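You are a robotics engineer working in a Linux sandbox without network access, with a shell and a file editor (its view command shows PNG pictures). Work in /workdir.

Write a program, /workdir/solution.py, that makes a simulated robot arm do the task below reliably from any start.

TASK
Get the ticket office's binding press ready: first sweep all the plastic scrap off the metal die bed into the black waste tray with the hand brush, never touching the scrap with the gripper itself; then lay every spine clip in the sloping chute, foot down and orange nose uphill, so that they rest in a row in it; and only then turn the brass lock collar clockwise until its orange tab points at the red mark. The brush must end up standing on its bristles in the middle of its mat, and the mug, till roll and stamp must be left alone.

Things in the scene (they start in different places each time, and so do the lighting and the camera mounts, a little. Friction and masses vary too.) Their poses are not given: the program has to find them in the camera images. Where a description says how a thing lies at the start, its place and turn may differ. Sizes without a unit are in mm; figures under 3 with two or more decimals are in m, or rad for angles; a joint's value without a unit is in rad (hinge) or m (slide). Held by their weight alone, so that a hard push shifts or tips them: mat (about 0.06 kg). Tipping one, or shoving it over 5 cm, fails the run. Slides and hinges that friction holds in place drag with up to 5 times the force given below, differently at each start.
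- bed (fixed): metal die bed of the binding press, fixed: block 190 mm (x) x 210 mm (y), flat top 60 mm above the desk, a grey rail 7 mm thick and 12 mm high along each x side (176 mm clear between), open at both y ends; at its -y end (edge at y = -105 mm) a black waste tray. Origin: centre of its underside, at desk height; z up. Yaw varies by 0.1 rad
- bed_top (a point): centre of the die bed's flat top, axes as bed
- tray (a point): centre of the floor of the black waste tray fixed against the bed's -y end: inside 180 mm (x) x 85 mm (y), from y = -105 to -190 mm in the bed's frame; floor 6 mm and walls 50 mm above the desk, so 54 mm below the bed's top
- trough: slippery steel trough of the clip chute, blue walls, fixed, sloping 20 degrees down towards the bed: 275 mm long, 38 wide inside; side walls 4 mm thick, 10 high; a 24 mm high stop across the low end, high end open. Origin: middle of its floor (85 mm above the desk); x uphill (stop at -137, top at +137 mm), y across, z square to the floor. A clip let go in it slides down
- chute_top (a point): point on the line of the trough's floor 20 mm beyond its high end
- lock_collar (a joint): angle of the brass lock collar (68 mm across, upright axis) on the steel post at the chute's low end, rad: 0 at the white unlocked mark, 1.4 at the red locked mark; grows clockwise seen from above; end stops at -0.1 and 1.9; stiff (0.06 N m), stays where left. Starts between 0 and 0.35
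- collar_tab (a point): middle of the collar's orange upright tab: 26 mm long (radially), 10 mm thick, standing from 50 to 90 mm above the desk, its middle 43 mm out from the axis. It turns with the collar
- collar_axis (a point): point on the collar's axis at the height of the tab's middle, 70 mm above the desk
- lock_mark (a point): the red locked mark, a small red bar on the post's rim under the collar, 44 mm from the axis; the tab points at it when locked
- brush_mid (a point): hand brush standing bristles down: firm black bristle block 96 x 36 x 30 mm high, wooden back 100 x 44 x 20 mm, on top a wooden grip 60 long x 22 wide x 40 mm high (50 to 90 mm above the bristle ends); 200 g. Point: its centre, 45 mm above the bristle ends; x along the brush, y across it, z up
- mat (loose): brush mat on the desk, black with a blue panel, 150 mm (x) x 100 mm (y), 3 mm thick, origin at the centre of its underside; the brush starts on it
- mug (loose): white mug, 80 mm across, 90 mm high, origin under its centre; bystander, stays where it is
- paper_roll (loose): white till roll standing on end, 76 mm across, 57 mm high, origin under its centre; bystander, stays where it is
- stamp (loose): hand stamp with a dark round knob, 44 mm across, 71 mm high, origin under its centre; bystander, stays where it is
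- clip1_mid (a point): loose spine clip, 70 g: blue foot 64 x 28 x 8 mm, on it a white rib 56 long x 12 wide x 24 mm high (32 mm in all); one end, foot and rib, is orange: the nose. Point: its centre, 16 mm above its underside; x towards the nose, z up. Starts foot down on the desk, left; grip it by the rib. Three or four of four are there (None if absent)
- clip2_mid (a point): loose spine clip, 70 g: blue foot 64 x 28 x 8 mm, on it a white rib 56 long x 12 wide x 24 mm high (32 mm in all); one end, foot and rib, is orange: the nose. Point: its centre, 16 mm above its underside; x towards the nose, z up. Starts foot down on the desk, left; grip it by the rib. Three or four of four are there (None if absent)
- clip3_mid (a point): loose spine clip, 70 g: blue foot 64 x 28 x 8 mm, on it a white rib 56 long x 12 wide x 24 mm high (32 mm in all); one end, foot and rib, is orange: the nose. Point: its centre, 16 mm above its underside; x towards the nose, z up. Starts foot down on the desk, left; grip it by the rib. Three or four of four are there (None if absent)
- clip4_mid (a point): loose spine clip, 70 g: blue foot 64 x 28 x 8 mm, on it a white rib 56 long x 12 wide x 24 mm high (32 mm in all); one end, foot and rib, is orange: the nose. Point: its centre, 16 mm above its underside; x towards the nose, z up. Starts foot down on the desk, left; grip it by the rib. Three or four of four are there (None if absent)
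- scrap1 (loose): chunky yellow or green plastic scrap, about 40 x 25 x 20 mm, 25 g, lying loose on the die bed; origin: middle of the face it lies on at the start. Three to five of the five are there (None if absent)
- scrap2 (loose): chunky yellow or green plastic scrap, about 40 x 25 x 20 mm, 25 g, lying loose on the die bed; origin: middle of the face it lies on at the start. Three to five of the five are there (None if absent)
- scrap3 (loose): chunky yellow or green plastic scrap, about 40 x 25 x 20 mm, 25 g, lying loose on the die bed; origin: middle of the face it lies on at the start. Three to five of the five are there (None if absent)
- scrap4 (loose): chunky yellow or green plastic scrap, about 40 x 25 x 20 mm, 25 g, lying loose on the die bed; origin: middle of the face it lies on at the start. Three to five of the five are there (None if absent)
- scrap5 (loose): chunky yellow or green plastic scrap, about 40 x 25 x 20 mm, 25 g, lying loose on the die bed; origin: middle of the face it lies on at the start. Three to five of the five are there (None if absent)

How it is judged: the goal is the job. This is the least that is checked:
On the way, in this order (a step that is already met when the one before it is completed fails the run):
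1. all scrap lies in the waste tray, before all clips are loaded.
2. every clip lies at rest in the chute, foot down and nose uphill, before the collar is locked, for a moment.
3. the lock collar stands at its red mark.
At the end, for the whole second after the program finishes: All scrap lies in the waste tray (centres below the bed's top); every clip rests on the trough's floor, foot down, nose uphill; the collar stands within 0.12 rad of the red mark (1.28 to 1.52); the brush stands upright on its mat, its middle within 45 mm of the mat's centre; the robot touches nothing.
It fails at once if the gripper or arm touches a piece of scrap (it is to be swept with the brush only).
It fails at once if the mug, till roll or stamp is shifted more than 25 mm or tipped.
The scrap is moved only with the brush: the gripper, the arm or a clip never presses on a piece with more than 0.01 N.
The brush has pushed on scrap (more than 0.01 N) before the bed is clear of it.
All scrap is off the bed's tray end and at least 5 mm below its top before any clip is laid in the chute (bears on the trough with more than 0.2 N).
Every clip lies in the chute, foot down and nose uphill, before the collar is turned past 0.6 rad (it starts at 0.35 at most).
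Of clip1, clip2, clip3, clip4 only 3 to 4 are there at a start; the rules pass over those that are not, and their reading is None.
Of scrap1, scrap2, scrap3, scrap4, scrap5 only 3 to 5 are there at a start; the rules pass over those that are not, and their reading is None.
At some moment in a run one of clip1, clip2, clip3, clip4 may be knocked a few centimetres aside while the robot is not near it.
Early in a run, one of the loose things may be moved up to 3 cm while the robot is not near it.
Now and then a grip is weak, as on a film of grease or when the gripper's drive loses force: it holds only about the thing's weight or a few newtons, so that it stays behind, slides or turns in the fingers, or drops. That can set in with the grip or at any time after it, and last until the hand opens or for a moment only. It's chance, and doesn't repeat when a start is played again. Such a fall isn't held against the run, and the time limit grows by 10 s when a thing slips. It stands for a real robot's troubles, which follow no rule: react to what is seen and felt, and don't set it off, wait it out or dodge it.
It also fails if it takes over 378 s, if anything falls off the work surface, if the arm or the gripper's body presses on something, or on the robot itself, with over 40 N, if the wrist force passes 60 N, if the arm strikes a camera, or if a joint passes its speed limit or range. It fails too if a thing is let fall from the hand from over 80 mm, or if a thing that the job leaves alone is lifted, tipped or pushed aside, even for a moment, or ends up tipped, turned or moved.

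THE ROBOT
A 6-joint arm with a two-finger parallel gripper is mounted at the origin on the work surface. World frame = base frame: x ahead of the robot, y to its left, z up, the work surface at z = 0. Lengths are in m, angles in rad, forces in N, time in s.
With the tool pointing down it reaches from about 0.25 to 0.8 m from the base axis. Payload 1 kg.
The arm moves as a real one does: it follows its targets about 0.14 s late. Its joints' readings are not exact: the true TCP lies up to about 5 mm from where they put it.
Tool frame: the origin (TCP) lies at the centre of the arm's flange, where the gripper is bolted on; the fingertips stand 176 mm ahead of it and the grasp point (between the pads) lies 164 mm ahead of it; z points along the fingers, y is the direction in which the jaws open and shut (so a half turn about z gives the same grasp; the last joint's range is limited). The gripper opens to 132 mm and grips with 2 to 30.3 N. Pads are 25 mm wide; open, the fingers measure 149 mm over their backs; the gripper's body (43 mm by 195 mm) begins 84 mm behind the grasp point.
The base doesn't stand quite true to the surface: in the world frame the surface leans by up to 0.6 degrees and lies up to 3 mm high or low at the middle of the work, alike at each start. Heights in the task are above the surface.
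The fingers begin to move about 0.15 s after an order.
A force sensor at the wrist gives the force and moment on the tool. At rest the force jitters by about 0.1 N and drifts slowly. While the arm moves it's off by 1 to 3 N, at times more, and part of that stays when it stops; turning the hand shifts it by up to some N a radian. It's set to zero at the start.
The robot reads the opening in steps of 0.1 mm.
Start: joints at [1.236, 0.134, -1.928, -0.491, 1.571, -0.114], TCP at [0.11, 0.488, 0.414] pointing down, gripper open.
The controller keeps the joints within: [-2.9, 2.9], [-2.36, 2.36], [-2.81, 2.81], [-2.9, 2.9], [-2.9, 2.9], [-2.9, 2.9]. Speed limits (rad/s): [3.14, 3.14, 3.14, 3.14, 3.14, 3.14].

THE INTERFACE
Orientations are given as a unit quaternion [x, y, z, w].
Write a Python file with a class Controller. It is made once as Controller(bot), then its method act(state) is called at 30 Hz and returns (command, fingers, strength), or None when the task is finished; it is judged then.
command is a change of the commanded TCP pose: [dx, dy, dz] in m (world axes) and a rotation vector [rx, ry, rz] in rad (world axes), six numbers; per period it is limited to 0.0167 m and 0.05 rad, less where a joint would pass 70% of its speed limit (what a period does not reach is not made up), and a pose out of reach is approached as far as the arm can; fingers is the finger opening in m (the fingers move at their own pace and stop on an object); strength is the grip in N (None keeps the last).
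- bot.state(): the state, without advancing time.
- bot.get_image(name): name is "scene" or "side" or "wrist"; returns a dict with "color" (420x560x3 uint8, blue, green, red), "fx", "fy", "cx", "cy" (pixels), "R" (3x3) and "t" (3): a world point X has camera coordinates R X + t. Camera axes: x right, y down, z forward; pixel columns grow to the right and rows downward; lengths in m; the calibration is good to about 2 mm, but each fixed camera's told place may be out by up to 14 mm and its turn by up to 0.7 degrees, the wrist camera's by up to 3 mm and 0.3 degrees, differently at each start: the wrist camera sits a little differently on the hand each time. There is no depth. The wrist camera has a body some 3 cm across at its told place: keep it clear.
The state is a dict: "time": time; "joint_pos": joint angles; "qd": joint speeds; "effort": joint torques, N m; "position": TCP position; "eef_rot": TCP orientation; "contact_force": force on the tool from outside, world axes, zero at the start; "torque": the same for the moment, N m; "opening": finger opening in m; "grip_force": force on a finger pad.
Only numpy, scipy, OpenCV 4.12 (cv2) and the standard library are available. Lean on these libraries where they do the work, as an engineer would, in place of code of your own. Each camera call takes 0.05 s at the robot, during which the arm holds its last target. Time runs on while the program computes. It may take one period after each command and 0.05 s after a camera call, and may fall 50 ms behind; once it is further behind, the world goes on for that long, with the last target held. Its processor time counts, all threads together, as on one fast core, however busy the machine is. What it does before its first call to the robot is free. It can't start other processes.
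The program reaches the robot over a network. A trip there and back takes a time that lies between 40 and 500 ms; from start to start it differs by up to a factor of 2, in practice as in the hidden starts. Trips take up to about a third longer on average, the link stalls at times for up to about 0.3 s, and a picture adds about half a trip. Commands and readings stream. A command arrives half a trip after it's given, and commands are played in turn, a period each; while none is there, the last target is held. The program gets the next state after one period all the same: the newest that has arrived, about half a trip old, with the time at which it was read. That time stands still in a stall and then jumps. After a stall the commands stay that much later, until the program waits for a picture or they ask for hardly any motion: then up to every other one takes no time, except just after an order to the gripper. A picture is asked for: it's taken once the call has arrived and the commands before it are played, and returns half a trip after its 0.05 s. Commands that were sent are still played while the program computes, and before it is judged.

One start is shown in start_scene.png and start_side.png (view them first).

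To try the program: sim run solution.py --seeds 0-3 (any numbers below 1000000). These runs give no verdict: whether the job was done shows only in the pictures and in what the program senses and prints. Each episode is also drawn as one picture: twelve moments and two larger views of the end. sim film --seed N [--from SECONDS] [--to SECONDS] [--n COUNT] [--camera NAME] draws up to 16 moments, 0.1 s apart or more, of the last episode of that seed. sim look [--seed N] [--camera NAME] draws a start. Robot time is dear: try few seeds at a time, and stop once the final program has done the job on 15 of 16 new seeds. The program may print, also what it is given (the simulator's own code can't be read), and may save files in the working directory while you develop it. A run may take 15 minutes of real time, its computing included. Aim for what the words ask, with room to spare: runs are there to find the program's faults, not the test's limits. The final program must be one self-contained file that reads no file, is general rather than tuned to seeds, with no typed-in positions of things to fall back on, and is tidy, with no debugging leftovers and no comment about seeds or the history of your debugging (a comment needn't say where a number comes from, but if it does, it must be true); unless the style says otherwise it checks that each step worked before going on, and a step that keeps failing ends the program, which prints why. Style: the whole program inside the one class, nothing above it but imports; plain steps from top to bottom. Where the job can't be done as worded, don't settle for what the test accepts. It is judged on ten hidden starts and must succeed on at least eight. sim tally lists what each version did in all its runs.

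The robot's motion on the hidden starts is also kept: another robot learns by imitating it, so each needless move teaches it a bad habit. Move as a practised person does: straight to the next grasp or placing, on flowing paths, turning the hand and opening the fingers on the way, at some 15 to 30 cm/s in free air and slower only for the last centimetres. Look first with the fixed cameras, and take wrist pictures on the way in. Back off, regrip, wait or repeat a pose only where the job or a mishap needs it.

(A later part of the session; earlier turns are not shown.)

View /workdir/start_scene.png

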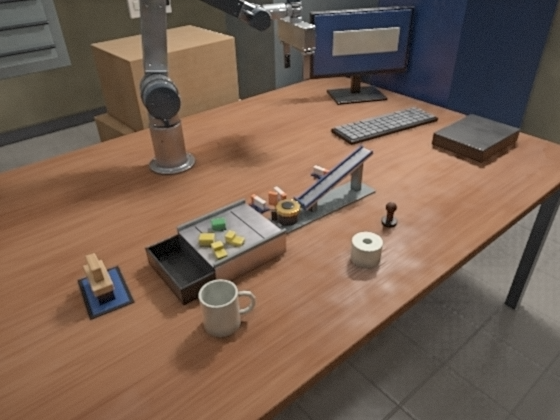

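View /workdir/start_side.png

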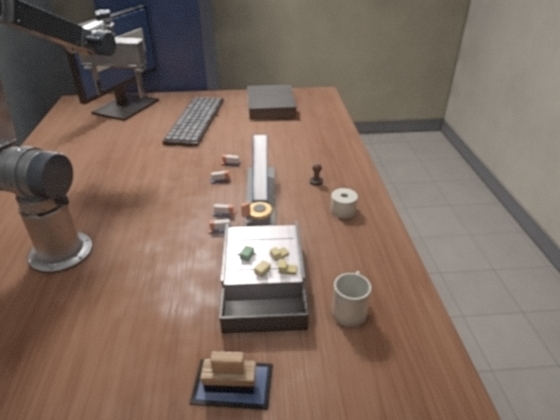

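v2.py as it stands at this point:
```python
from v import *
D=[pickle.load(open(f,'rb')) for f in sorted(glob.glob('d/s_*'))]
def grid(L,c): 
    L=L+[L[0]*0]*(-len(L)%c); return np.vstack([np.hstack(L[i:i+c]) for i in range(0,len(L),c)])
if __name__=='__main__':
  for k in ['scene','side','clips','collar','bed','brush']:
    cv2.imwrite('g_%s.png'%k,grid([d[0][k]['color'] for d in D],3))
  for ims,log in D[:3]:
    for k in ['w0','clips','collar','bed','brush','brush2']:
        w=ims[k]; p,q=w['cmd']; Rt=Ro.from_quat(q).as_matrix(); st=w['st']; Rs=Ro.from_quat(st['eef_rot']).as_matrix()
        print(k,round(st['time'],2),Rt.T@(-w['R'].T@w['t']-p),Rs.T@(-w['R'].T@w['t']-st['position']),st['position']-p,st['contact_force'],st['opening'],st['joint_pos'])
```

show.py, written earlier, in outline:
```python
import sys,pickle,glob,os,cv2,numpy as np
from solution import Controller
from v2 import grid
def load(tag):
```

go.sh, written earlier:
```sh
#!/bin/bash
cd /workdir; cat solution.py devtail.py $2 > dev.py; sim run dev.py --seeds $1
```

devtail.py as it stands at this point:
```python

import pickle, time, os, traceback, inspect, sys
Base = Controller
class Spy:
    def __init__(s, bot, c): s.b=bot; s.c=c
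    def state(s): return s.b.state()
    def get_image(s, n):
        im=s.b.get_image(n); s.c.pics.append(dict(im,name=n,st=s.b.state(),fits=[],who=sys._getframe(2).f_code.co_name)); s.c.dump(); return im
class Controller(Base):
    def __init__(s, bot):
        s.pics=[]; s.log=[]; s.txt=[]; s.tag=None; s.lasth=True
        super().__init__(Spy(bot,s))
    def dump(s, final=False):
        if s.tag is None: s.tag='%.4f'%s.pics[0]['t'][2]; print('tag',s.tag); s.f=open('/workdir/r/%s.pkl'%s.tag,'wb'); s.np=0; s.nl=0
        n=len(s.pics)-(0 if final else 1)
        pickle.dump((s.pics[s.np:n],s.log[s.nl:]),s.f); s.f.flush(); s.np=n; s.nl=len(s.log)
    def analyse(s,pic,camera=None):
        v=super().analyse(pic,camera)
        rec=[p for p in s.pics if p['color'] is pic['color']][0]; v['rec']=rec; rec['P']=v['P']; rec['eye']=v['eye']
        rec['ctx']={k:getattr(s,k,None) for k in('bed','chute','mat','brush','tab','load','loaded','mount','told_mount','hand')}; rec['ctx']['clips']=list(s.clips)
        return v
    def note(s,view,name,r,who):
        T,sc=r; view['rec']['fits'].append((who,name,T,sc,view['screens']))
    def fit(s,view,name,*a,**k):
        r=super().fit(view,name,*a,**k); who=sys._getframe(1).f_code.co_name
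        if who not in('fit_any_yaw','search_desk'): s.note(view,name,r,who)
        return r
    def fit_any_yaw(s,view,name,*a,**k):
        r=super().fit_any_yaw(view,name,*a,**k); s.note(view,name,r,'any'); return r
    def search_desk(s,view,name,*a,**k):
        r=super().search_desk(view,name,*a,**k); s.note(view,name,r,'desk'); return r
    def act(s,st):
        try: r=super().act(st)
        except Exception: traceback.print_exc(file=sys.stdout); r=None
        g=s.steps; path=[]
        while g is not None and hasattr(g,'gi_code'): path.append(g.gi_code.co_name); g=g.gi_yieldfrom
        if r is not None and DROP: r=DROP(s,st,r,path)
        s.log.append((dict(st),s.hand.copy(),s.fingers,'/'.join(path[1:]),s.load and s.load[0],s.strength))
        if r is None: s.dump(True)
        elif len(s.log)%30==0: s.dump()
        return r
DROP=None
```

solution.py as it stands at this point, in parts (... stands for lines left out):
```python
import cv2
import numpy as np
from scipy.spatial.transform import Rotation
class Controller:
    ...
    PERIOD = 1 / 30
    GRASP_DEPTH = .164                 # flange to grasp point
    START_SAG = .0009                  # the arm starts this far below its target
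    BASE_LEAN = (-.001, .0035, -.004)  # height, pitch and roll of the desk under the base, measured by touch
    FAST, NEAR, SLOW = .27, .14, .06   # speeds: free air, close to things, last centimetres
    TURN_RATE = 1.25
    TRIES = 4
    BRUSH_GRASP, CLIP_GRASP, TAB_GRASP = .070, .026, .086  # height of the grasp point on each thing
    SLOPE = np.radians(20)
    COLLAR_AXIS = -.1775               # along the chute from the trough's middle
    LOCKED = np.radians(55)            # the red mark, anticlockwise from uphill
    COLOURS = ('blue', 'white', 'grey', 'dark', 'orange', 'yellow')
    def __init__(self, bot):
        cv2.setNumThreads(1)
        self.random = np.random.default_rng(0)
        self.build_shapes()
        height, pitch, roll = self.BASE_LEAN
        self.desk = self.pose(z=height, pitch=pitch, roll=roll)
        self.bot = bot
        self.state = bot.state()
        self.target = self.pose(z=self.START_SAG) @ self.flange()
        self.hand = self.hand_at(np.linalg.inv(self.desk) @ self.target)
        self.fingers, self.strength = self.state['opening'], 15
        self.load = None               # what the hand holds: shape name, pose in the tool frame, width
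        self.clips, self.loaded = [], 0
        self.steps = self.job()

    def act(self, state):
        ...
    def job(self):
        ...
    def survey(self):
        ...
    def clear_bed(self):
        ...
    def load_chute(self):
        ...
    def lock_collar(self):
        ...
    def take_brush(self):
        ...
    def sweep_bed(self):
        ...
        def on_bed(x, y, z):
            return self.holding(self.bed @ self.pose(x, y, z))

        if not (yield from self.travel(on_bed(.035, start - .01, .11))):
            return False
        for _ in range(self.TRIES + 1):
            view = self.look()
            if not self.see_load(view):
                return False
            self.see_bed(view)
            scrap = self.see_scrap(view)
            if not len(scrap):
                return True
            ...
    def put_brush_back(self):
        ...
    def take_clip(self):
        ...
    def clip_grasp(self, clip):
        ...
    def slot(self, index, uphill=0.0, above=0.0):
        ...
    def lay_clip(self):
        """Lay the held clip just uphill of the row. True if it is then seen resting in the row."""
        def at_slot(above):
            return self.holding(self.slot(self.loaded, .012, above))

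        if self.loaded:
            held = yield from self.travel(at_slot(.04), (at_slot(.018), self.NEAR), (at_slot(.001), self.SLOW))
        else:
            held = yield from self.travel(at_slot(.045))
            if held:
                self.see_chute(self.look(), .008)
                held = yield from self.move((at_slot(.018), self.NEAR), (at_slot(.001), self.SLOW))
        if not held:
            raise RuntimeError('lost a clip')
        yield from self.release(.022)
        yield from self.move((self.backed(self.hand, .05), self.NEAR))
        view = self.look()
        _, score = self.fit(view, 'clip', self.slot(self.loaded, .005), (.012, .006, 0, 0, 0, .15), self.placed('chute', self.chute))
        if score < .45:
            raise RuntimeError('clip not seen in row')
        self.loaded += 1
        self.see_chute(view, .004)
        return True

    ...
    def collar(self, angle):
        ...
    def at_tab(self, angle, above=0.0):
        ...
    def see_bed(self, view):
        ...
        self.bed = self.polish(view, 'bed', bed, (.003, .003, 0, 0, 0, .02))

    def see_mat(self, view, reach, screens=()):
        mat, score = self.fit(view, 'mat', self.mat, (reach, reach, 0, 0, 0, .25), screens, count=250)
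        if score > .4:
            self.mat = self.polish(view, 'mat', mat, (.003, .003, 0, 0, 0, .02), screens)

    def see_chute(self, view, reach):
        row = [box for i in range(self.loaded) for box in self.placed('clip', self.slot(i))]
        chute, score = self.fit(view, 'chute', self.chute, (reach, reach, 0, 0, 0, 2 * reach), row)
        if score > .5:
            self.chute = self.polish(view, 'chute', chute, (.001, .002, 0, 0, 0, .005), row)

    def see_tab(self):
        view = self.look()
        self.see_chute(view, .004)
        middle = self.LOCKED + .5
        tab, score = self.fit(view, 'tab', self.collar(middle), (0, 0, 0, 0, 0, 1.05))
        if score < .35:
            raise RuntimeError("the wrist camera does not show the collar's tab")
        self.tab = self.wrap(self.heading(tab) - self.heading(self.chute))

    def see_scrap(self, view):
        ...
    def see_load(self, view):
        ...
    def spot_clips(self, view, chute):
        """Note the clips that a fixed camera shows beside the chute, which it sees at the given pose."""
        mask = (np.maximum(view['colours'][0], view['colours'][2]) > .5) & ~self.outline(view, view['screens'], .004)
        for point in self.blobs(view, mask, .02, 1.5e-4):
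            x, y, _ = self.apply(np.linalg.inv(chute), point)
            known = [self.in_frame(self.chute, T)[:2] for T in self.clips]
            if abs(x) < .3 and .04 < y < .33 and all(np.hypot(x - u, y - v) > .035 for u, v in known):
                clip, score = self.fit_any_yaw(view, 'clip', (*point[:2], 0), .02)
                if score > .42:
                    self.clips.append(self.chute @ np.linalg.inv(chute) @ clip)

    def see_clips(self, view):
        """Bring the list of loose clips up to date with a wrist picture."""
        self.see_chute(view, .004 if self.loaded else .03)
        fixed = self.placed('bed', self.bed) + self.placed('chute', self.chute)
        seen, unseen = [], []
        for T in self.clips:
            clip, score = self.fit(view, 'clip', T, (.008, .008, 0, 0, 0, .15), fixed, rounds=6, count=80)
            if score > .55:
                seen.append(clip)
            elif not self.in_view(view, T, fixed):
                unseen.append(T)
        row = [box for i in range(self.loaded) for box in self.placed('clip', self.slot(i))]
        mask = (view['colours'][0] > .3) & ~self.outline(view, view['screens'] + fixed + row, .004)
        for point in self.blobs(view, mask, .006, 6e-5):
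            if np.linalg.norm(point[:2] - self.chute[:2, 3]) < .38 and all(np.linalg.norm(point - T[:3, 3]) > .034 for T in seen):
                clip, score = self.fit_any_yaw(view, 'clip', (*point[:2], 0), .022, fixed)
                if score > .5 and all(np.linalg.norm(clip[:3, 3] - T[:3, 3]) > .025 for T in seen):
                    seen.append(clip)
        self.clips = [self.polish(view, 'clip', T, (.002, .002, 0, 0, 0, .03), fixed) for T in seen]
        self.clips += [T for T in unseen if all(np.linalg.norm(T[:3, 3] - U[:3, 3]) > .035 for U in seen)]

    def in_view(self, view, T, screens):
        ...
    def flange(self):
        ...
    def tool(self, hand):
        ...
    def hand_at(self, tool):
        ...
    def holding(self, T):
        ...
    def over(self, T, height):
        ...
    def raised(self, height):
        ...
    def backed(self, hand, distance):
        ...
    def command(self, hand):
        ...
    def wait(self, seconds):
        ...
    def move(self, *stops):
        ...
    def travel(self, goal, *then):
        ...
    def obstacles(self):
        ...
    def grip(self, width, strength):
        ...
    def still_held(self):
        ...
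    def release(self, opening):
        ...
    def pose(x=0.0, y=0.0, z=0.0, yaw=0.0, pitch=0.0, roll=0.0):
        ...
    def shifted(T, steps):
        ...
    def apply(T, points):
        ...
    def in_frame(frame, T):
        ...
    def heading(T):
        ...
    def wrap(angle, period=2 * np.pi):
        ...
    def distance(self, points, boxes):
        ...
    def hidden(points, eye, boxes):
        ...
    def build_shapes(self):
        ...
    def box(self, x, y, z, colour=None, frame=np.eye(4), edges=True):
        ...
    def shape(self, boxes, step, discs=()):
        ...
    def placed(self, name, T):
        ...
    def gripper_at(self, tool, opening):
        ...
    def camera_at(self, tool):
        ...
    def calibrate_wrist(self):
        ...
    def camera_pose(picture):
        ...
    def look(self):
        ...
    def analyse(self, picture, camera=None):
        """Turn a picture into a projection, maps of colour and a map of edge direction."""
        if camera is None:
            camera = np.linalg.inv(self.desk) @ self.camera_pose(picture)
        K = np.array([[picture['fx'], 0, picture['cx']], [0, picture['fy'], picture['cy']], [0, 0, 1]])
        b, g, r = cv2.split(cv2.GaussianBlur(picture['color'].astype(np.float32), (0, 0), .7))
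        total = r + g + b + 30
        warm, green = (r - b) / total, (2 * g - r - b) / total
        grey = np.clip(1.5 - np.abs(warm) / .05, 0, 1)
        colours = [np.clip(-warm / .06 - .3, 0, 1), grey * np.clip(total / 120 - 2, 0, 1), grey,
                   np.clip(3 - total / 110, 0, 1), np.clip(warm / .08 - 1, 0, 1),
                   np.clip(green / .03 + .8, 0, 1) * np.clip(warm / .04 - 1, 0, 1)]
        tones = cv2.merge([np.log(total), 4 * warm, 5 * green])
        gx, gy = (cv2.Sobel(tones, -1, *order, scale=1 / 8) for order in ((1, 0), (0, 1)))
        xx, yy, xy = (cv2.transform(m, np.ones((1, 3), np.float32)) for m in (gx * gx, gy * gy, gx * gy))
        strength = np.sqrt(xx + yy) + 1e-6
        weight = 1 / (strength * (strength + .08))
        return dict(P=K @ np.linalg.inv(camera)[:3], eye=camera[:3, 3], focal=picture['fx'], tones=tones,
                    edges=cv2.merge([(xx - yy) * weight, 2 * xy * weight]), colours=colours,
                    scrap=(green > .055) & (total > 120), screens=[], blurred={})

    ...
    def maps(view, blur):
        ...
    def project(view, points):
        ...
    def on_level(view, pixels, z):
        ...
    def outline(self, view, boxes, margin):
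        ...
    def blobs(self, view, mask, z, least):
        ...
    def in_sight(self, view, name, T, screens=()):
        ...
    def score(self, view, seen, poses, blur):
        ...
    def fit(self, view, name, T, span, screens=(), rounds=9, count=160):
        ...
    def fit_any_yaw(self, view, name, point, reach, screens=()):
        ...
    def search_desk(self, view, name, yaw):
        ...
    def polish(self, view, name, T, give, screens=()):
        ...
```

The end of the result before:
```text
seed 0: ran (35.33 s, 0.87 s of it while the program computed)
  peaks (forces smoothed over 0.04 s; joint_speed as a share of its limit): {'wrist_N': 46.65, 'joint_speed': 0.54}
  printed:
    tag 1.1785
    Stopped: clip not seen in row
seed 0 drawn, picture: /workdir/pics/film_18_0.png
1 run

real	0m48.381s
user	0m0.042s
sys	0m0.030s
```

```bash
cd /workdir; python3 show.py 1.1785 pf
```

View /workdir/z.png

```text
  0.00 clear_bed/take_brush/travel/move                     F [ 4.1 -4.4  1.1] open 131.7..60.1 grip 0.0..0.0 [ 536.5 -368.4  143. ] [-14.8   0. ]
  6.06 clear_bed/take_brush/move                            F [ 2.7 -4.9  0.2] open 60.1..60.1 grip 0.0..0.0 [ 542.1 -377.2   73. ] [-23.4   0. ]
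  7.83 clear_bed/take_brush/grip                            F [ 1.3 -7.7  1.3] open 60.1..22.0 grip 0.0..2.6 [ 542.1 -377.2   73. ] [-23.4   0. ]
  8.58 clear_bed/sweep_bed/travel/move                      F [ 3.  -6.2 -3.7] open 21.9..21.9 grip 16.0..16.0 [558.9 -12.9 180. ] [-5.  0.]
 10.43 clear_bed/sweep_bed/move                             F [ 3.8 -5.5 -2.1] open 21.9..21.9 grip 16.0..16.0 [ 473.2 -175.9  160. ] [-5.4  0. ]
 16.82 clear_bed/put_brush_back/travel/move                 F [ 3.1 -4.5 -2.1] open 21.9..21.9 grip 16.0..16.0 [ 537.  -366.4  115. ] [-14.2   0. ]
 18.68 clear_bed/put_brush_back/move                        F [ 4.  -5.1 -1.8] open 21.9..21.9 grip 16.0..16.0 [ 537.1 -366.6   73. ] [-14.3   0. ]
 20.21 clear_bed/put_brush_back/release/wait                F [ 3.4 -5.5 -1.3] open 21.9..21.9 grip 16.0..16.0 [ 537.1 -366.6   73. ] [-14.3   0. ]
 20.58 clear_bed/put_brush_back/move                        F [ 3.5 -4.8 -1.7] open 21.9..44.9 grip 0.0..0.0 [ 537.1 -366.6  128. ] [-14.3   0. ]
 21.15 load_chute/take_clip/travel/move                     F [ 3.3 -5.9  0.4] open 44.9..40.0 grip 0.0..0.0 [432.9 436.   26. ] [15.2  0. ]
 27.99 load_chute/take_clip/grip                            F [ 3.6 -3.   0.8] open 40.0..17.6 grip 0.0..0.0 [432.9 436.   26. ] [15.2  0. ]
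 28.77 load_chute/lay_clip/travel/move                      F [ 2.6 -2.8  3.9] open 11.9..11.9 grip 12.0..12.0 [536.3 216.6 119.9] [ 92.8 -20. ]
 30.46 load_chute/lay_clip/move                             F [-1.7  0.5  1.3] open 11.9..11.9 grip 12.0..12.0 [535.6 231.6  78.6] [ 92.8 -20. ]
 32.04 load_chute/lay_clip/release/wait                     F [-5.1 -9.7 25.3] open 11.9..12.3 grip 12.0..12.2 [535.6 231.6  78.6] [ 92.8 -20. ]
 32.45 load_chute/lay_clip/move                             F [-11.1 -18.1  44. ] open 12.1..21.9 grip 12.0..15.3 [536.4 214.5 125.5] [ 92.8 -20. ]
 33.15                                                      F [ 4.  -8.3 26.7] open 21.9..21.9 grip 14.8..14.8 [536.4 214.5 125.5] [ 92.8 -20. ]
0 0.4 side job 
1 1.0 scene job 
2 1.6 wrist survey pads -1.5 -0.2 -1.8 0.00 s0.78
3 6.8 wrist take_brush mat 536.9 -366.4 0.0 -0.25 s0.75 | brush 541.7 -377.3 3.0 -0.40 s0.30 | brush 541.5 -377.4 3.0 -0.40 s0.30 | brush 559.1 -382.3 3.0 -0.10 s0.17
4 11.1 wrist sweep_bed brush 554.4 -20.0 104.1 -0.09 s0.30 | bed 517.1 -79.6 0.0 -0.09 s0.71
5 17.5 wrist sweep_bed brush 471.2 -176.1 83.2 -0.09 s0.40 | bed 517.5 -78.5 0.0 -0.09 s0.76
6 19.4 wrist put_brush_back brush 532.7 -361.9 45.0 -0.25 s0.42 | mat 536.8 -366.5 0.0 -0.25 s0.84
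7 21.8 wrist put_brush_back brush 537.7 -367.4 3.0 -0.25 s0.39
8 26.1 wrist take_clip chute 530.8 328.1 0.0 1.62 s0.00 | clip 416.9 495.0 0.0 1.17 s0.20 | clip 433.1 435.2 0.0 0.27 s0.65 | clip 433.0 435.3 0.0 0.27 s0.65 | clip 420.7 431.7 0.0 -2.95 s0.54 | clip 433.1 435.2 0.0 0.27 s0.65
9 31.3 wrist lay_clip chute 531.0 336.2 0.0 1.61 s0.36
10 33.8 wrist lay_clip clip 528.9 245.0 54.8 1.61 s0.26
```

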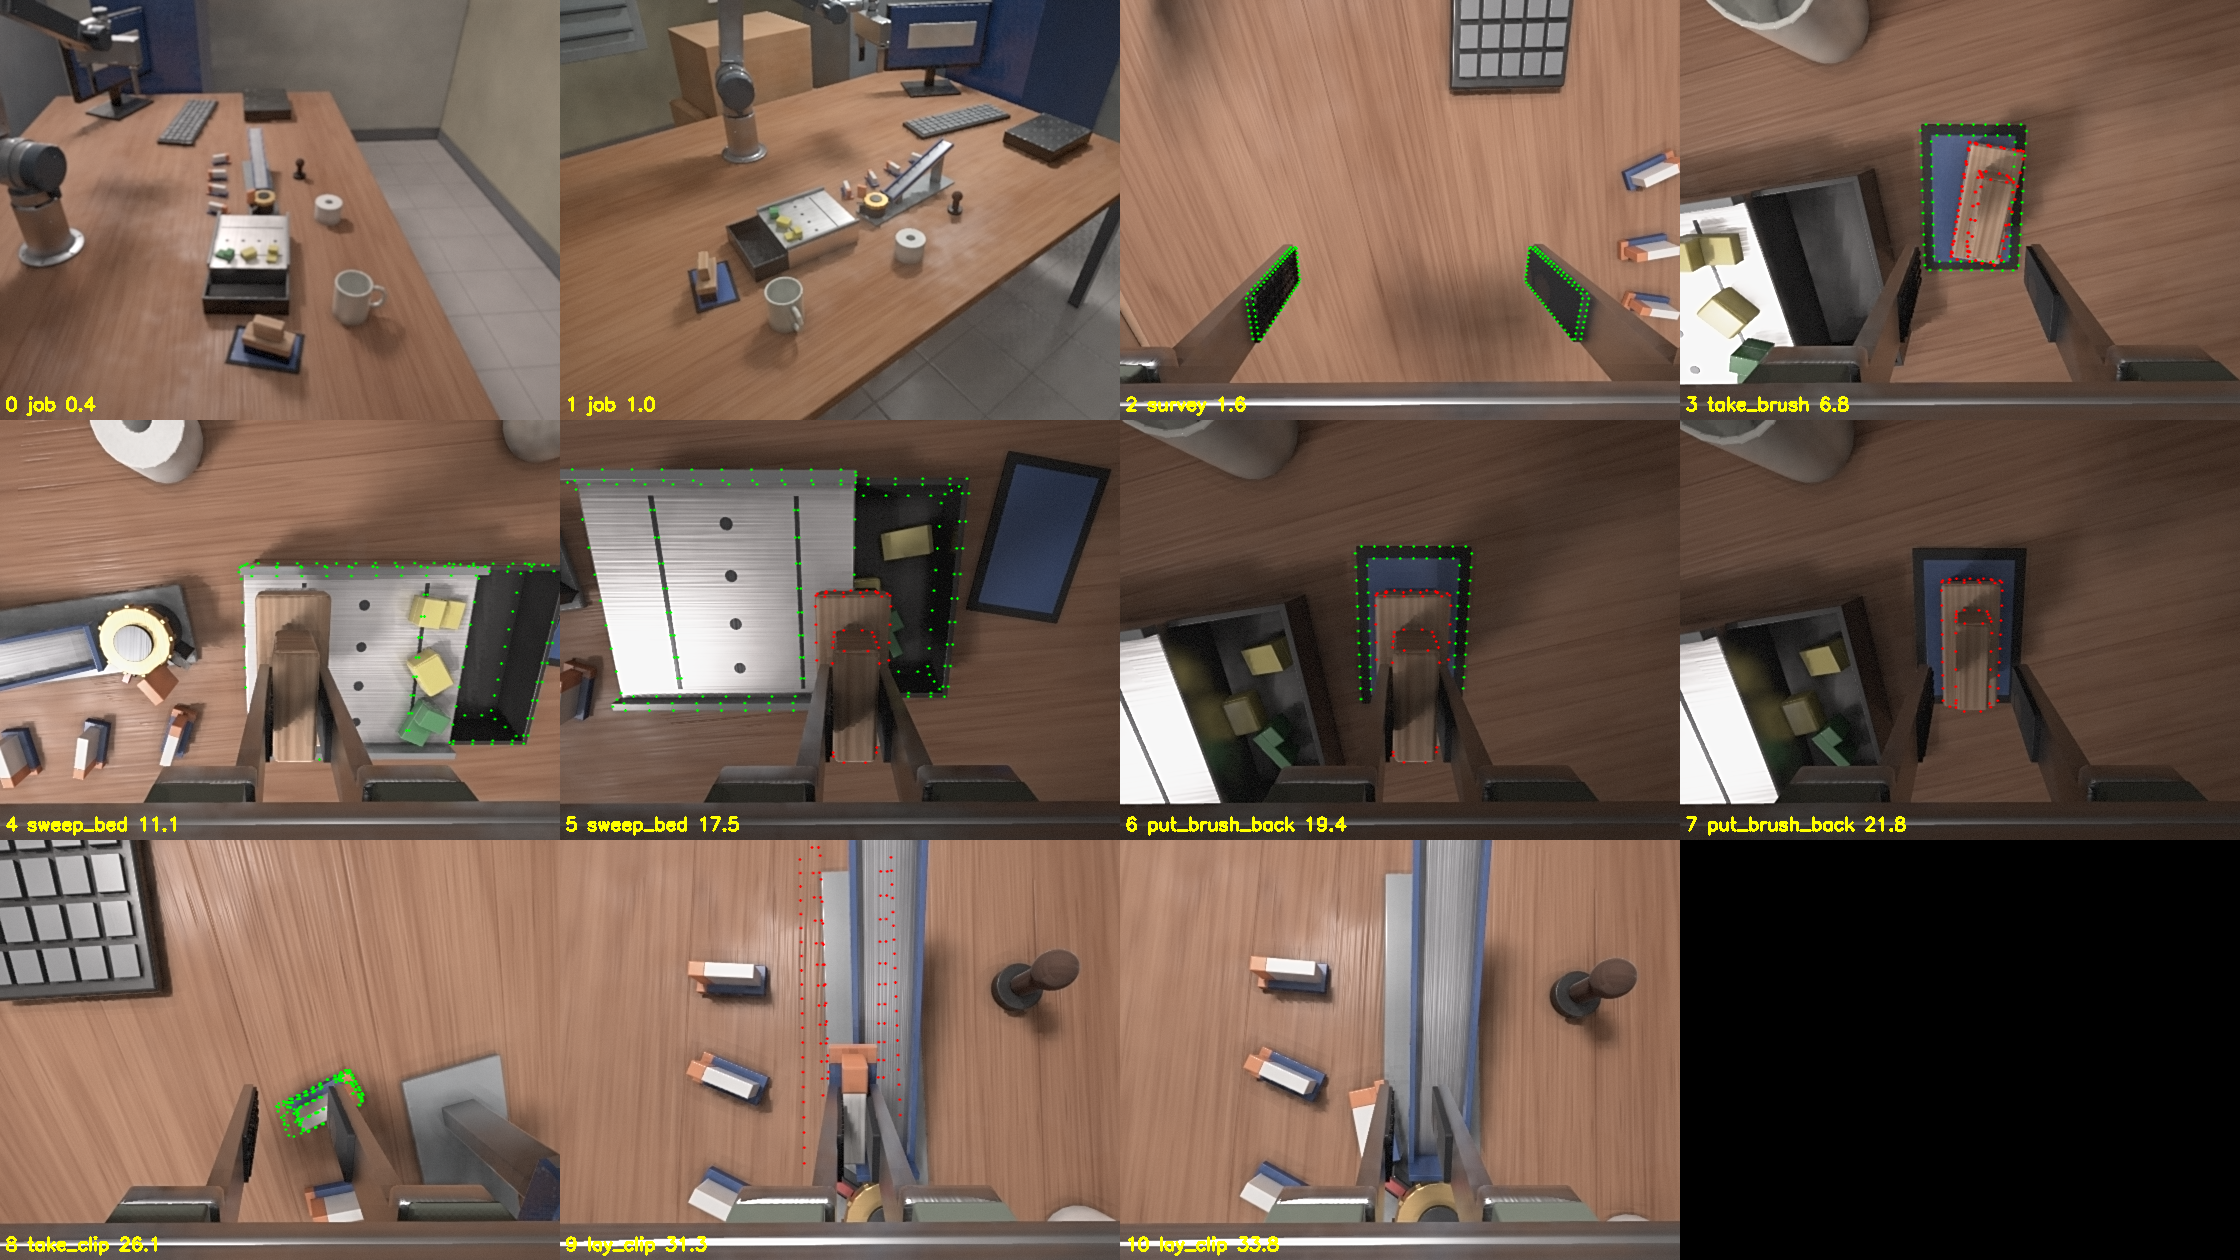

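```bash
cd /workdir; sed -i 's/n=len(s.pics)-(0 if final else 1)/n=len(s.pics)-(0 if final else 1) if final or len(s.pics)>3 else 0/' devtail.py
cat > t7.py <<'E'
from v2 import *
import show,time
from solution import Controller
init=pickle.load(open('init.pkl','rb'))
class Bot:
    def __init__(s,I): s.I=I
    def state(s): return s.I['w0']['st']
    def get_image(s,n): return s.I['w0' if n=='wrist' else n]
class T(Controller):
    def fit_any_yaw(s,view,*a,**k):
        r=super().fit_any_yaw(view,*a,**k); s.tr.append('%d:(%.0f %.0f %.1f) %.2f'%(view['focal']>445,*r[0][:2,3]*1000,s.heading(r[0]),r[1])); return r
    def spot_clips(s,view,chute):
        m=(np.maximum(view['colours'][0], view['colours'][2]) > .5)
        s.ms.append(view['colours'][2]); super().spot_clips(view,chute)
O=[]
for (I,_),d in zip(D,init):
    c=T(Bot(I)); c.tr=[]; c.ms=[]; t=time.process_time(); c.survey(); print('%.2f'%(time.process_time()-t),*c.tr)
    fm=lambda L:['(%.0f %.0f %.1f)'%(*T[:2,3]*1000,c.heading(T)) for T in sorted(L,key=lambda T:T[1,3])]
    print('   got ',*fm(c.clips)); print('   true',*fm(d['clips']))
    for k,m,(x,y) in zip(('side','scene'),c.ms,((180,140),(240,140))):
        O+=[cv2.resize(a[y:y+100,x:x+120],None,fx=3.5,fy=3.5,interpolation=cv2.INTER_CUBIC) for a in(I[k]['color'],cv2.cvtColor((m*255).astype('u1'),cv2.COLOR_GRAY2BGR))]
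cv2.imwrite('z.png',grid(O[:20],4))
E
export OMP_NUM_THREADS=1 OPENBLAS_NUM_THREADS=1; python3 t7.py
```

View /workdir/z.png

```text
0.95 1:(407 199 -0.1) 0.45 1:(472 412 2.7) 0.35 0:(415 273 -3.1) 0.33
   got  (400 212 -0.2)
   true (414 183 -0.0) (419 267 2.7) (479 394 2.8)
1.29 1:(380 198 -2.7) 0.42 1:(498 279 -0.6) 0.39 1:(423 347 -0.2) 0.39 1:(456 108 -2.4) 0.39 1:(456 108 -2.4) 0.39 0:(427 364 0.0) 0.36 0:(463 117 -1.8) 0.34 0:(463 117 -1.9) 0.35 0:(495 282 3.0) 0.26
   got  (379 215 -2.7)
   true (450 125 -2.5) (373 219 -3.0) (487 301 -0.4) (411 367 -0.0)
0.99 1:(394 401 -2.7) 0.36 1:(452 83 2.6) 0.35 1:(392 233 0.3) 0.29 0:(471 39 0.8) 0.36 0:(380 393 3.0) 0.31 0:(489 237 -2.8) 0.29
   got 
   true (457 58 -0.2) (380 226 0.4) (491 231 -2.9) (386 387 3.0)
0.80 1:(478 143 -2.8) 0.38 1:(482 57 -0.3) 0.30 1:(478 142 -2.9) 0.39 1:(482 57 -0.3) 0.30 0:(460 150 3.1) 0.39 0:(424 234 -0.2) 0.37 0:(366 338 -3.1) 0.34 0:(466 51 -0.5) 0.33
   got 
   true (464 38 -0.4) (464 133 3.0) (423 216 -0.1) (373 318 -3.1)
0.97 1:(415 328 -2.7) 0.38 1:(420 241 2.8) 0.31 1:(419 242 2.8) 0.31 1:(428 133 -0.4) 0.29 1:(433 440 -0.3) 0.35 1:(428 133 -0.4) 0.29 0:(395 263 2.7) 0.33 0:(392 364 -3.1) 0.33 0:(407 148 -0.5) 0.35 0:(408 475 -0.0) 0.42
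   got  (408 475 -0.0)
   true (427 126 -0.4) (420 232 2.8) (418 328 3.1) (429 436 0.2)
1.03 1:(399 142 0.3) 0.38 1:(404 316 -2.9) 0.38 0:(405 292 -2.8) 0.44 0:(395 194 -0.0) 0.40 0:(396 123 0.2) 0.35
   got  (405 292 -2.8)
   true (407 125 0.3) (399 198 0.3) (413 294 -2.9)
0.83 1:(442 87 -2.9) 0.44 1:(379 355 -2.7) 0.34 1:(433 261 -0.1) 0.34 0:(449 174 -0.1) 0.36 0:(360 369 -2.9) 0.33 0:(411 281 0.3) 0.37
   got  (427 100 -2.9)
   true (450 86 -2.9) (473 162 -0.1) (437 264 0.2) (388 351 -2.9)
0.65 1:(443 358 -2.6) 0.39 1:(409 255 -0.6) 0.40 0:(420 97 -3.1) 0.45
   got  (420 97 -3.1)
   true (410 101 -3.0) (392 275 -0.3) (433 382 -2.9)
```

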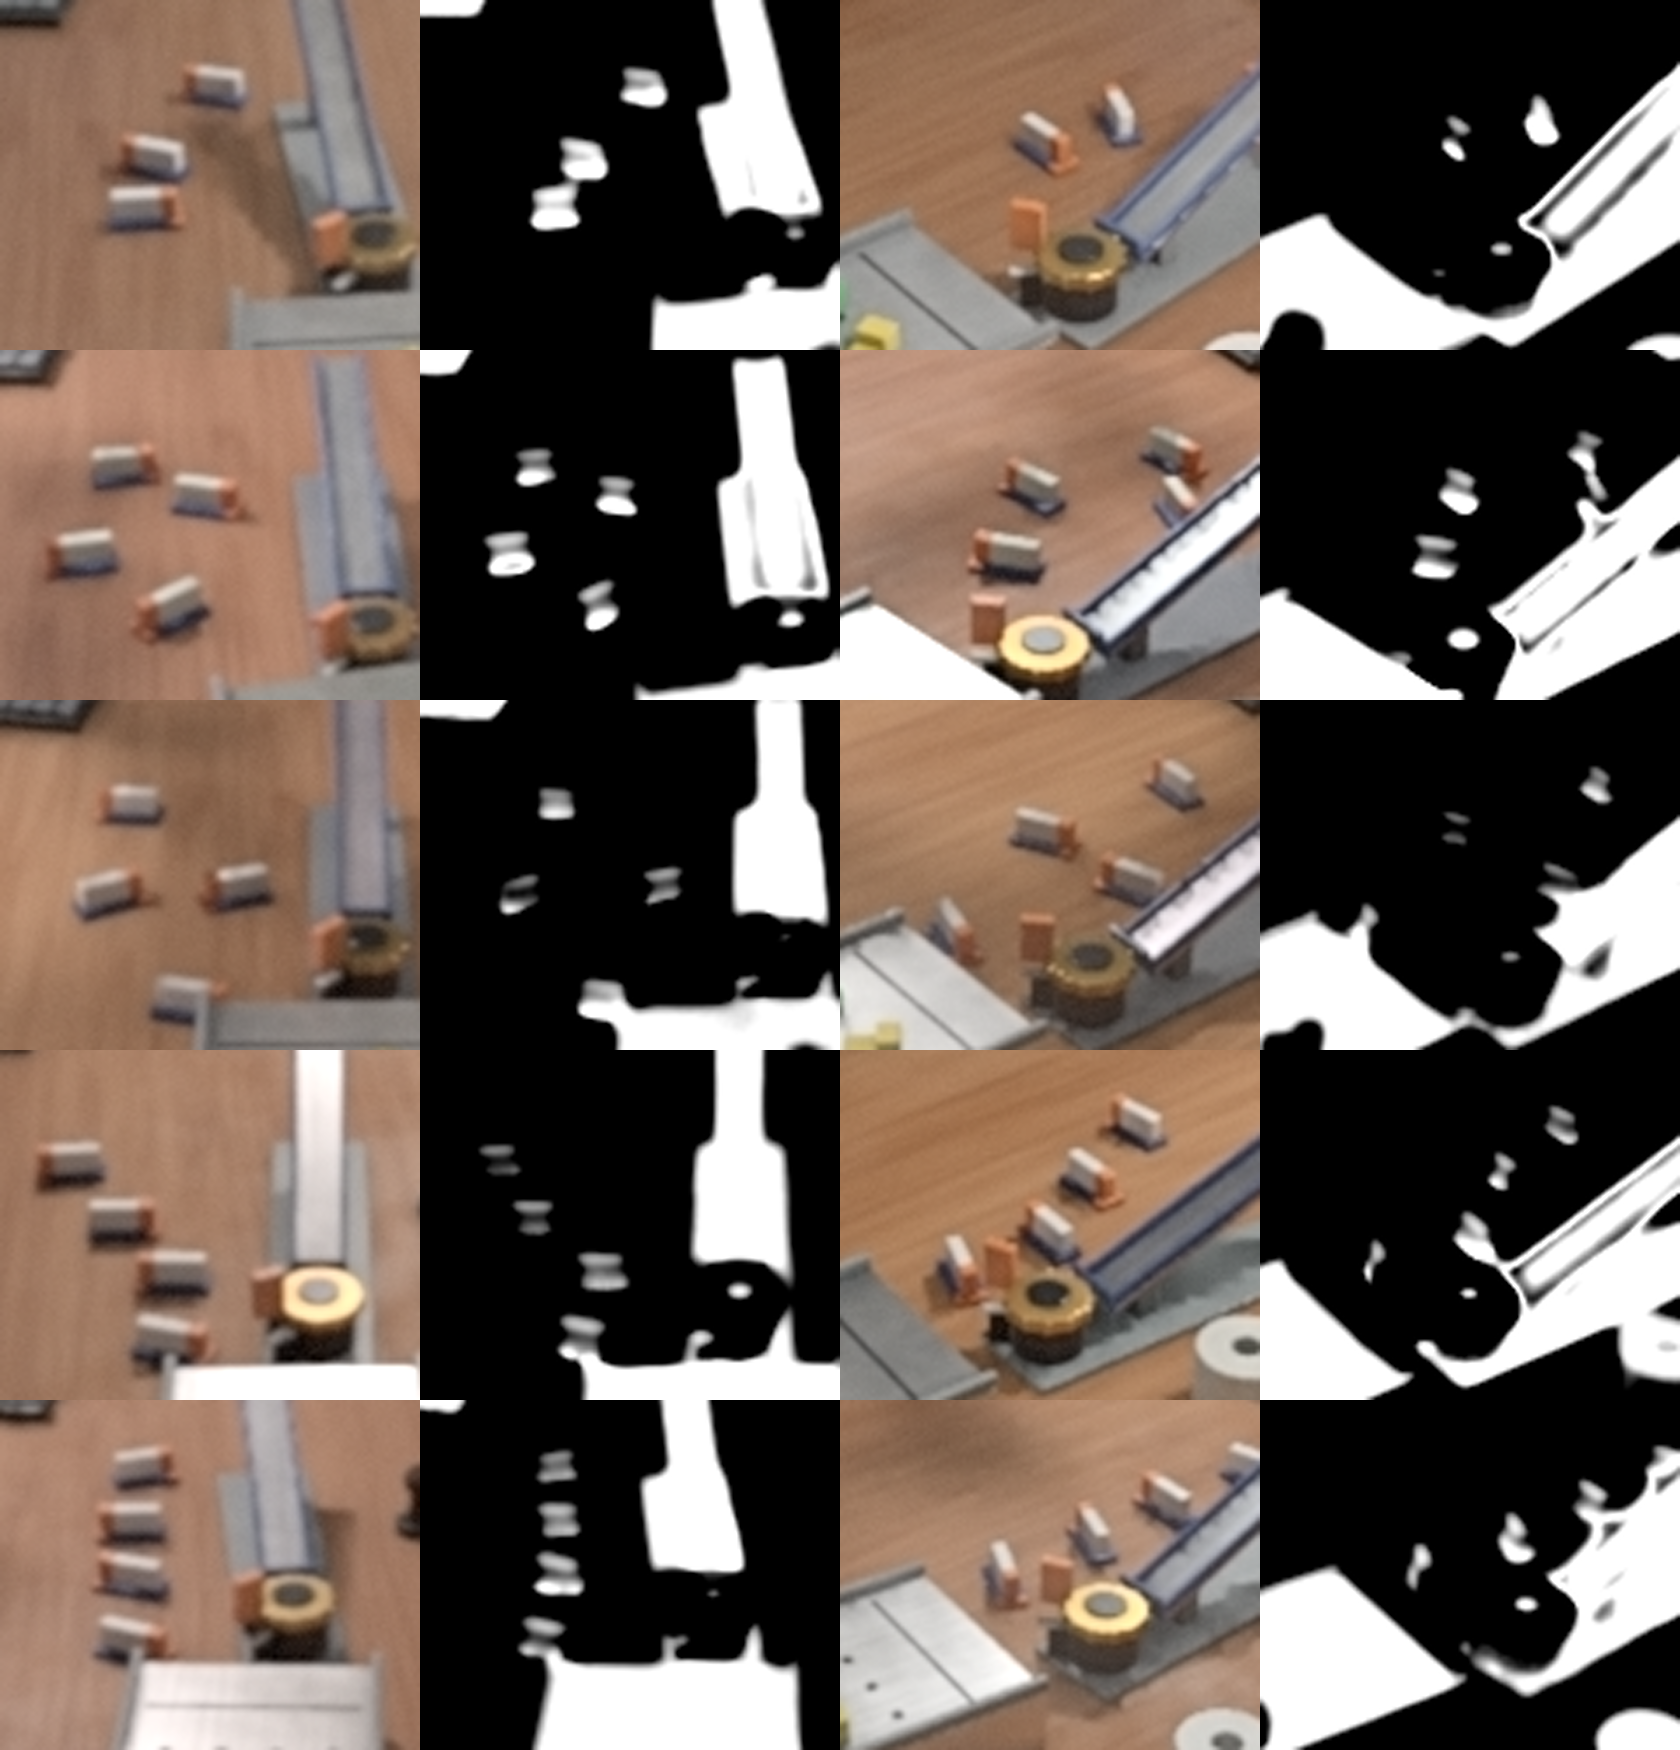

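```bash
cd /workdir; python3 - <<'E'
s=open('solution.py').read()
a=s.index("        grey = np.clip(1.5"); b=s.index("        tones = cv2.merge")
s=s[:a]+'''        desk = warm[::6, ::6] > .07
        tint = warm / np.median(warm[::6, ::6][desk])  # 1 for the desk's wood, 0 for grey, below 0 for blue
        sallow = green - tint * np.median(green[::6, ::6][desk])
        grey = np.clip(2 - np.abs(tint) / .35, 0, 1)
        colours = [np.clip(-tint / .35 - .3, 0, 1), grey * np.clip(total / 120 - 2, 0, 1), grey,
                   np.clip(3 - total / 110, 0, 1), np.clip(tint / .5 - 1, 0, 1),
                   np.clip(sallow / .02 - .3, 0, 1) * np.clip(tint / .25 - 1, 0, 1)]
'''+s[b:]
s=s.replace("scrap=(green > .055)","tint=tint, scrap=(green > .055)")
s=s.replace("(np.maximum(view['colours'][0], view['colours'][2]) > .5)","(view['tint'] < .6)")
s=s.replace("""                if score > .42:
                    self.clips.append(self.chute @ np.linalg.inv(chute) @ clip)""","""                clip = self.pose(*(self.chute - chute)[:3, 3]) @ clip
                if score > .33 and all(np.linalg.norm(clip[:3, 3] - T[:3, 3]) > .035 for T in self.clips):
                    self.clips.append(clip)""")
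open('solution.py','w').write(s)
E
export OMP_NUM_THREADS=1 OPENBLAS_NUM_THREADS=1; python3 t7.py
cat > t8.py <<'E'
from show import *
from v2 import D
P,L=load('1.1785'); O=[]
C.desk=np.eye(4)
ims=[P[i] for i in(3,4,5,7,0,1)]+[d[0]['brush2'] for d in D]+[D[3][0]['side'],D[1][0]['scene']]
for p in ims:
    v=C.analyse(p); O.append(cv2.resize((np.dstack([v['colours'][0],v['colours'][5],v['scrap']])*255).astype('u1'),None,fx=.8,fy=.8))
cv2.imwrite('z.png',grid(O,4))
E
python3 t8.py
```

View /workdir/z.png

```text
0.83 1:(407 199 -0.1) 0.49 1:(473 413 2.7) 0.42 0:(414 275 -3.0) 0.35
   got  (401 206 -0.1) (414 275 -3.0) (467 421 2.7)
   true (414 183 -0.0) (419 267 2.7) (479 394 2.8)
1.07 1:(380 199 -2.7) 0.47 1:(423 348 -0.3) 0.45 1:(497 280 -0.6) 0.45 1:(457 109 -2.4) 0.46 0:(428 357 0.3) 0.39
   got  (456 126 -2.4) (380 216 -2.7) (496 297 -0.6) (422 365 -0.3)
   true (450 125 -2.5) (373 219 -3.0) (487 301 -0.4) (411 367 -0.0)
0.87 1:(395 401 -2.7) 0.45 1:(391 247 0.5) 0.41 1:(500 249 -2.6) 0.44 1:(452 83 2.7) 0.42
   got  (433 77 2.7) (372 240 0.5) (481 242 -2.6) (375 395 -2.7)
   true (457 58 -0.2) (380 226 0.4) (491 231 -2.9) (386 387 3.0)
0.95 1:(478 145 -2.7) 0.45 1:(383 328 -2.6) 0.43 1:(438 239 -0.0) 0.44 1:(482 58 -0.3) 0.39
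   got  (461 52 -0.3) (458 139 -2.7) (418 234 -0.0) (362 322 -2.6)
   true (464 38 -0.4) (464 133 3.0) (423 216 -0.1) (373 318 -3.1)
1.03 1:(419 250 3.1) 0.38 1:(432 441 -0.4) 0.43 1:(428 134 -0.4) 0.37 0:(391 365 -3.1) 0.40 0:(504 62 -2.8) 0.57
   got  (504 62 -2.8) (405 157 -0.4) (396 273 3.1) (391 365 -3.1) (409 464 -0.4)
   true (427 126 -0.4) (420 232 2.8) (418 328 3.1) (429 436 0.2)
1.06 1:(394 212 -0.2) 0.47 1:(319 6 -2.2) 0.12 1:(426 8 -2.0) 0.23 1:(441 -12 -2.9) 0.24 0:(396 124 0.2) 0.42 0:(404 292 -2.8) 0.49
   got  (396 124 0.2) (394 194 -0.2) (404 292 -2.8)
   true (407 125 0.3) (399 198 0.3) (413 294 -2.9)
0.96 1:(443 89 -2.9) 0.50 1:(429 270 0.2) 0.42 1:(379 356 -2.7) 0.43 0:(447 175 -0.1) 0.43
   got  (428 102 -2.9) (447 175 -0.1) (414 284 0.2) (364 370 -2.7)
   true (450 86 -2.9) (473 162 -0.1) (437 264 0.2) (388 351 -2.9)
0.80 1:(444 359 -2.6) 0.44 1:(408 256 -0.6) 0.45 1:(422 90 3.1) 0.62
   got  (417 98 3.1) (403 265 -0.6) (439 368 -2.6)
   true (410 101 -3.0) (392 275 -0.3) (433 382 -2.9)
```

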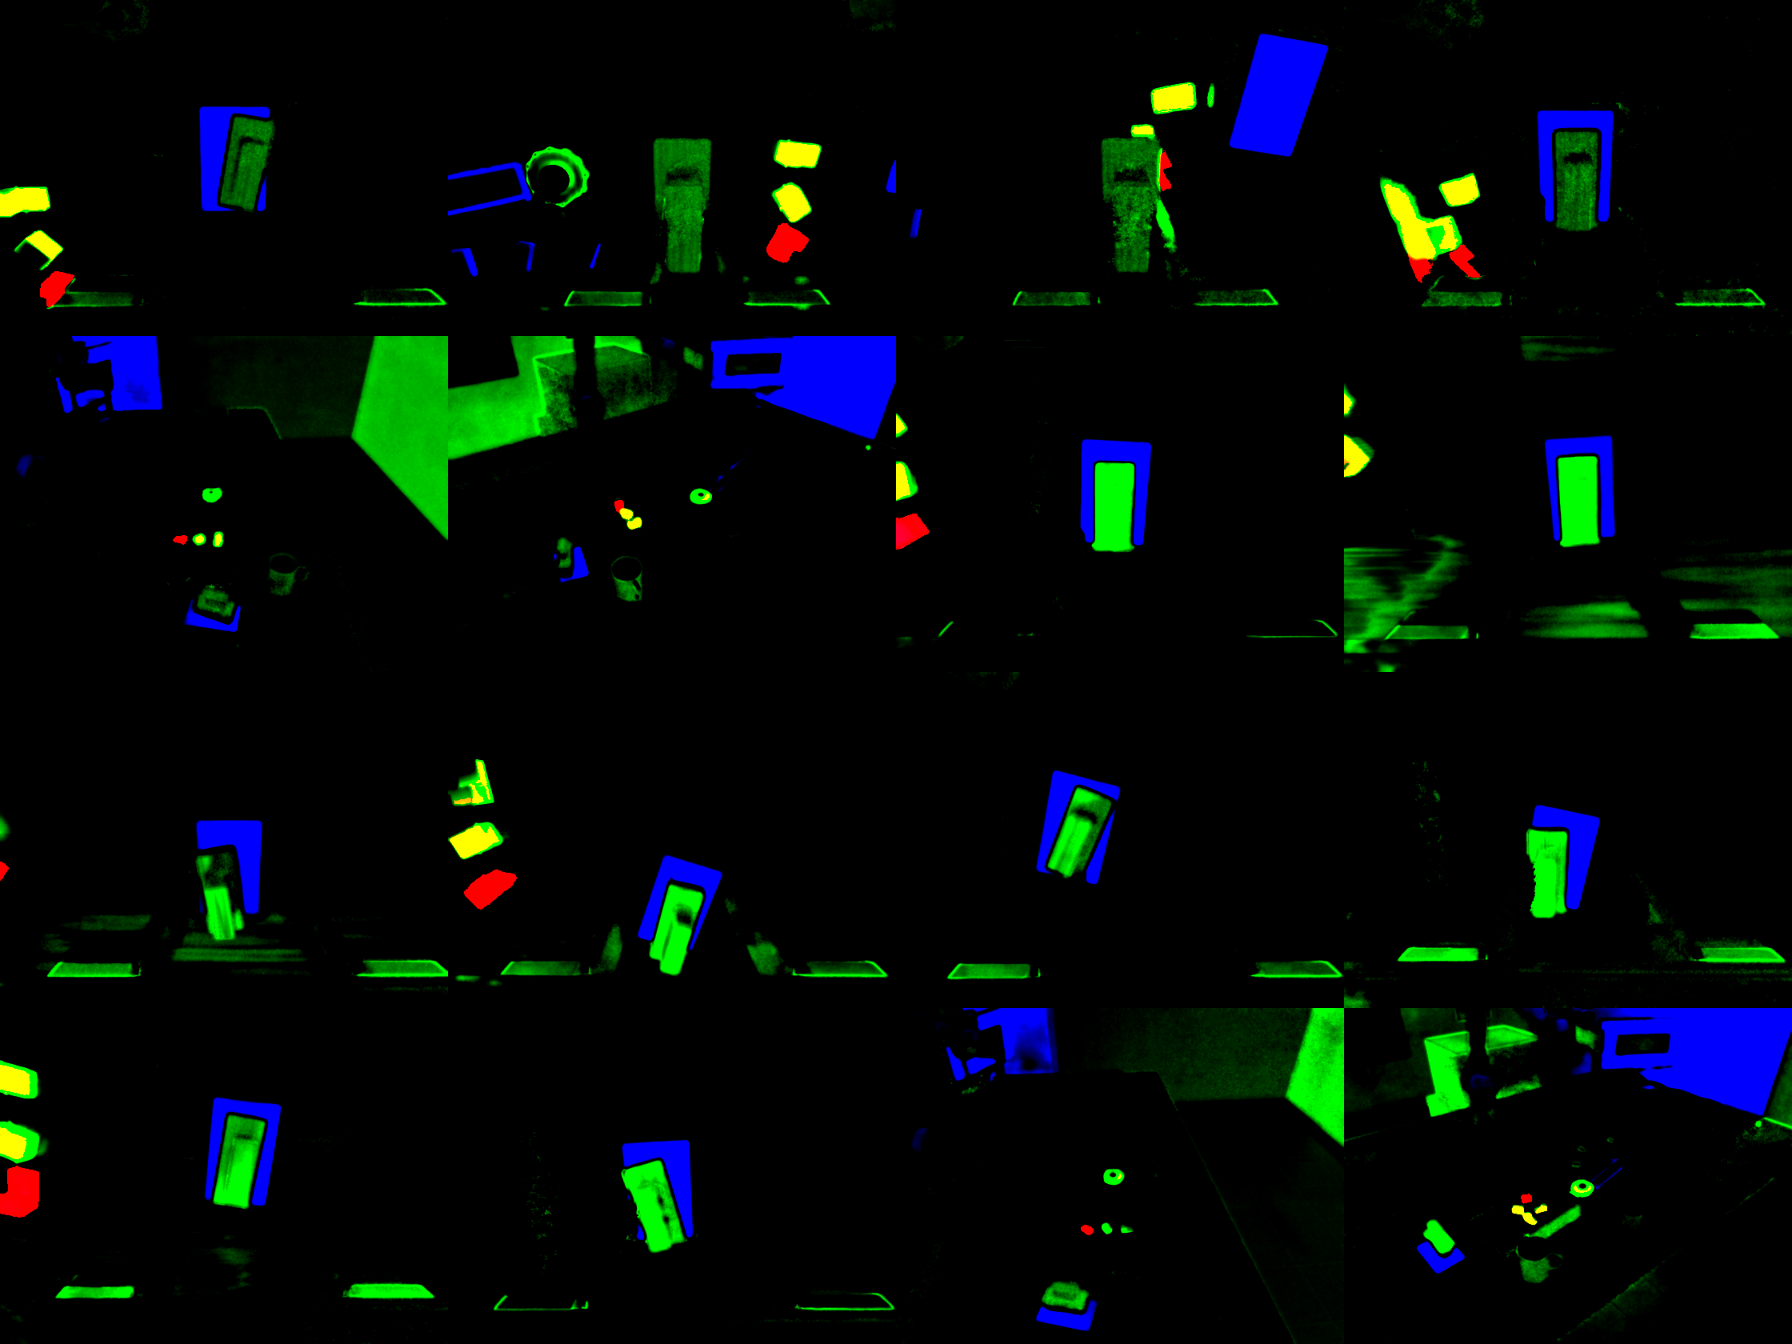

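```bash
cd /workdir; python3 - <<'E'
s=open('solution.py').read()
s=s.replace("sallow / .02 - .3","sallow / .012 - .4")
s=s.replace("""                clip = self.pose(*(self.chute - chute)[:3, 3]) @ clip
                if score > .33 and all(np.linalg.norm(clip[:3, 3] - T[:3, 3]) > .035 for T in self.clips):
                    self.clips.append(clip)""","""                if score > .33 and not self.hidden(self.apply(clip, [(0, 0, .02)]), view['eye'], view['screens'])[0]:
                    clip = self.pose(*(self.chute - chute)[:3, 3]) @ clip
                    if all(np.linalg.norm(clip[:3, 3] - T[:3, 3]) > .04 for T in self.clips):
                        self.clips.append(clip)""")
s=s.replace("""    def see_chute(self, view, reach):
""","""    def see_chute(self, view):
        \"\"\"Refine the chute's pose. The first time, the clips spotted beside it shift with it.\"\"\"
        reach = .006 if self.chute_seen else .04
""")
s=s.replace("""(reach, reach, 0, 0, 0, 2 * reach), row)
        if score > .5:
            self.chute = self.polish(view, 'chute', chute, (.001, .002, 0, 0, 0, .005), row)
""","""(reach, reach, 0, 0, 0, .02 + reach), row)
        if score > .55:
            if not self.chute_seen:
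                self.clips = [self.pose(*(chute - self.chute)[:3, 3]) @ T for T in self.clips]
            self.chute, self.chute_seen = self.polish(view, 'chute', chute, (.001, .002, 0, 0, 0, .005), row), True
        return score > .55
""")
s=s.replace("self.see_chute(view, .004 if self.loaded else .03)\n        ","").replace("self.see_chute(view, .004)","self.see_chute(view)")
s=s.replace("""                self.see_chute(self.look(), .008)
""","""                if not self.see_chute(self.look()):
                    raise RuntimeError('the wrist camera does not show the chute')
""")
s=s.replace("            self.see_bed(view)\n","            self.see_bed(view)\n            if not self.chute_seen:\n                self.see_chute(view)\n")
s=s.replace("self.clips, self.loaded = [], 0","self.clips, self.loaded, self.chute_seen = [], 0, False")
open('solution.py','w').write(s)
E
time ./go.sh 0-3
```

```text
seed 0: ran (64.74 s, 1.43 s of it while the program computed)
  peaks (forces smoothed over 0.04 s; joint_speed as a share of its limit): {'wrist_N': 28.65, 'joint_speed': 0.47}
  printed:
    tag 1.1785
    Done: bed swept, 4 clips loaded, collar locked.
seed 1: ran (69.63 s, 1.41 s of it while the program computed)
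  peaks (forces smoothed over 0.04 s; joint_speed as a share of its limit): {'wrist_N': 31.59, 'joint_speed': 0.51}
  printed:
    tag 1.1761
    Done: bed swept, 4 clips loaded, collar locked.
seed 2: ran (63.53 s, 1.1 s of it while the program computed)
  peaks (forces smoothed over 0.04 s; joint_speed as a share of its limit): {'wrist_N': 29.47, 'joint_speed': 0.5}
  printed:
    tag 1.1744
    Done: bed swept, 4 clips loaded, collar locked.
seed 3: ran (59.29 s, 0.91 s of it while the program computed)
  peaks (forces smoothed over 0.04 s; joint_speed as a share of its limit): {'wrist_N': 33.03, 'joint_speed': 0.51}
  printed:
    tag 1.1488
    Done: bed swept, 3 clips loaded, collar locked.
seed 0 drawn, picture: /workdir/pics/film_22_0.png
seed 1 drawn, picture: /workdir/pics/film_22_1.png
seed 2 drawn, picture: /workdir/pics/film_22_2.png
seed 3 drawn, picture: /workdir/pics/film_22_3.png
4 run

real	1m27.312s
user	0m0.050s
sys	0m0.012s
```

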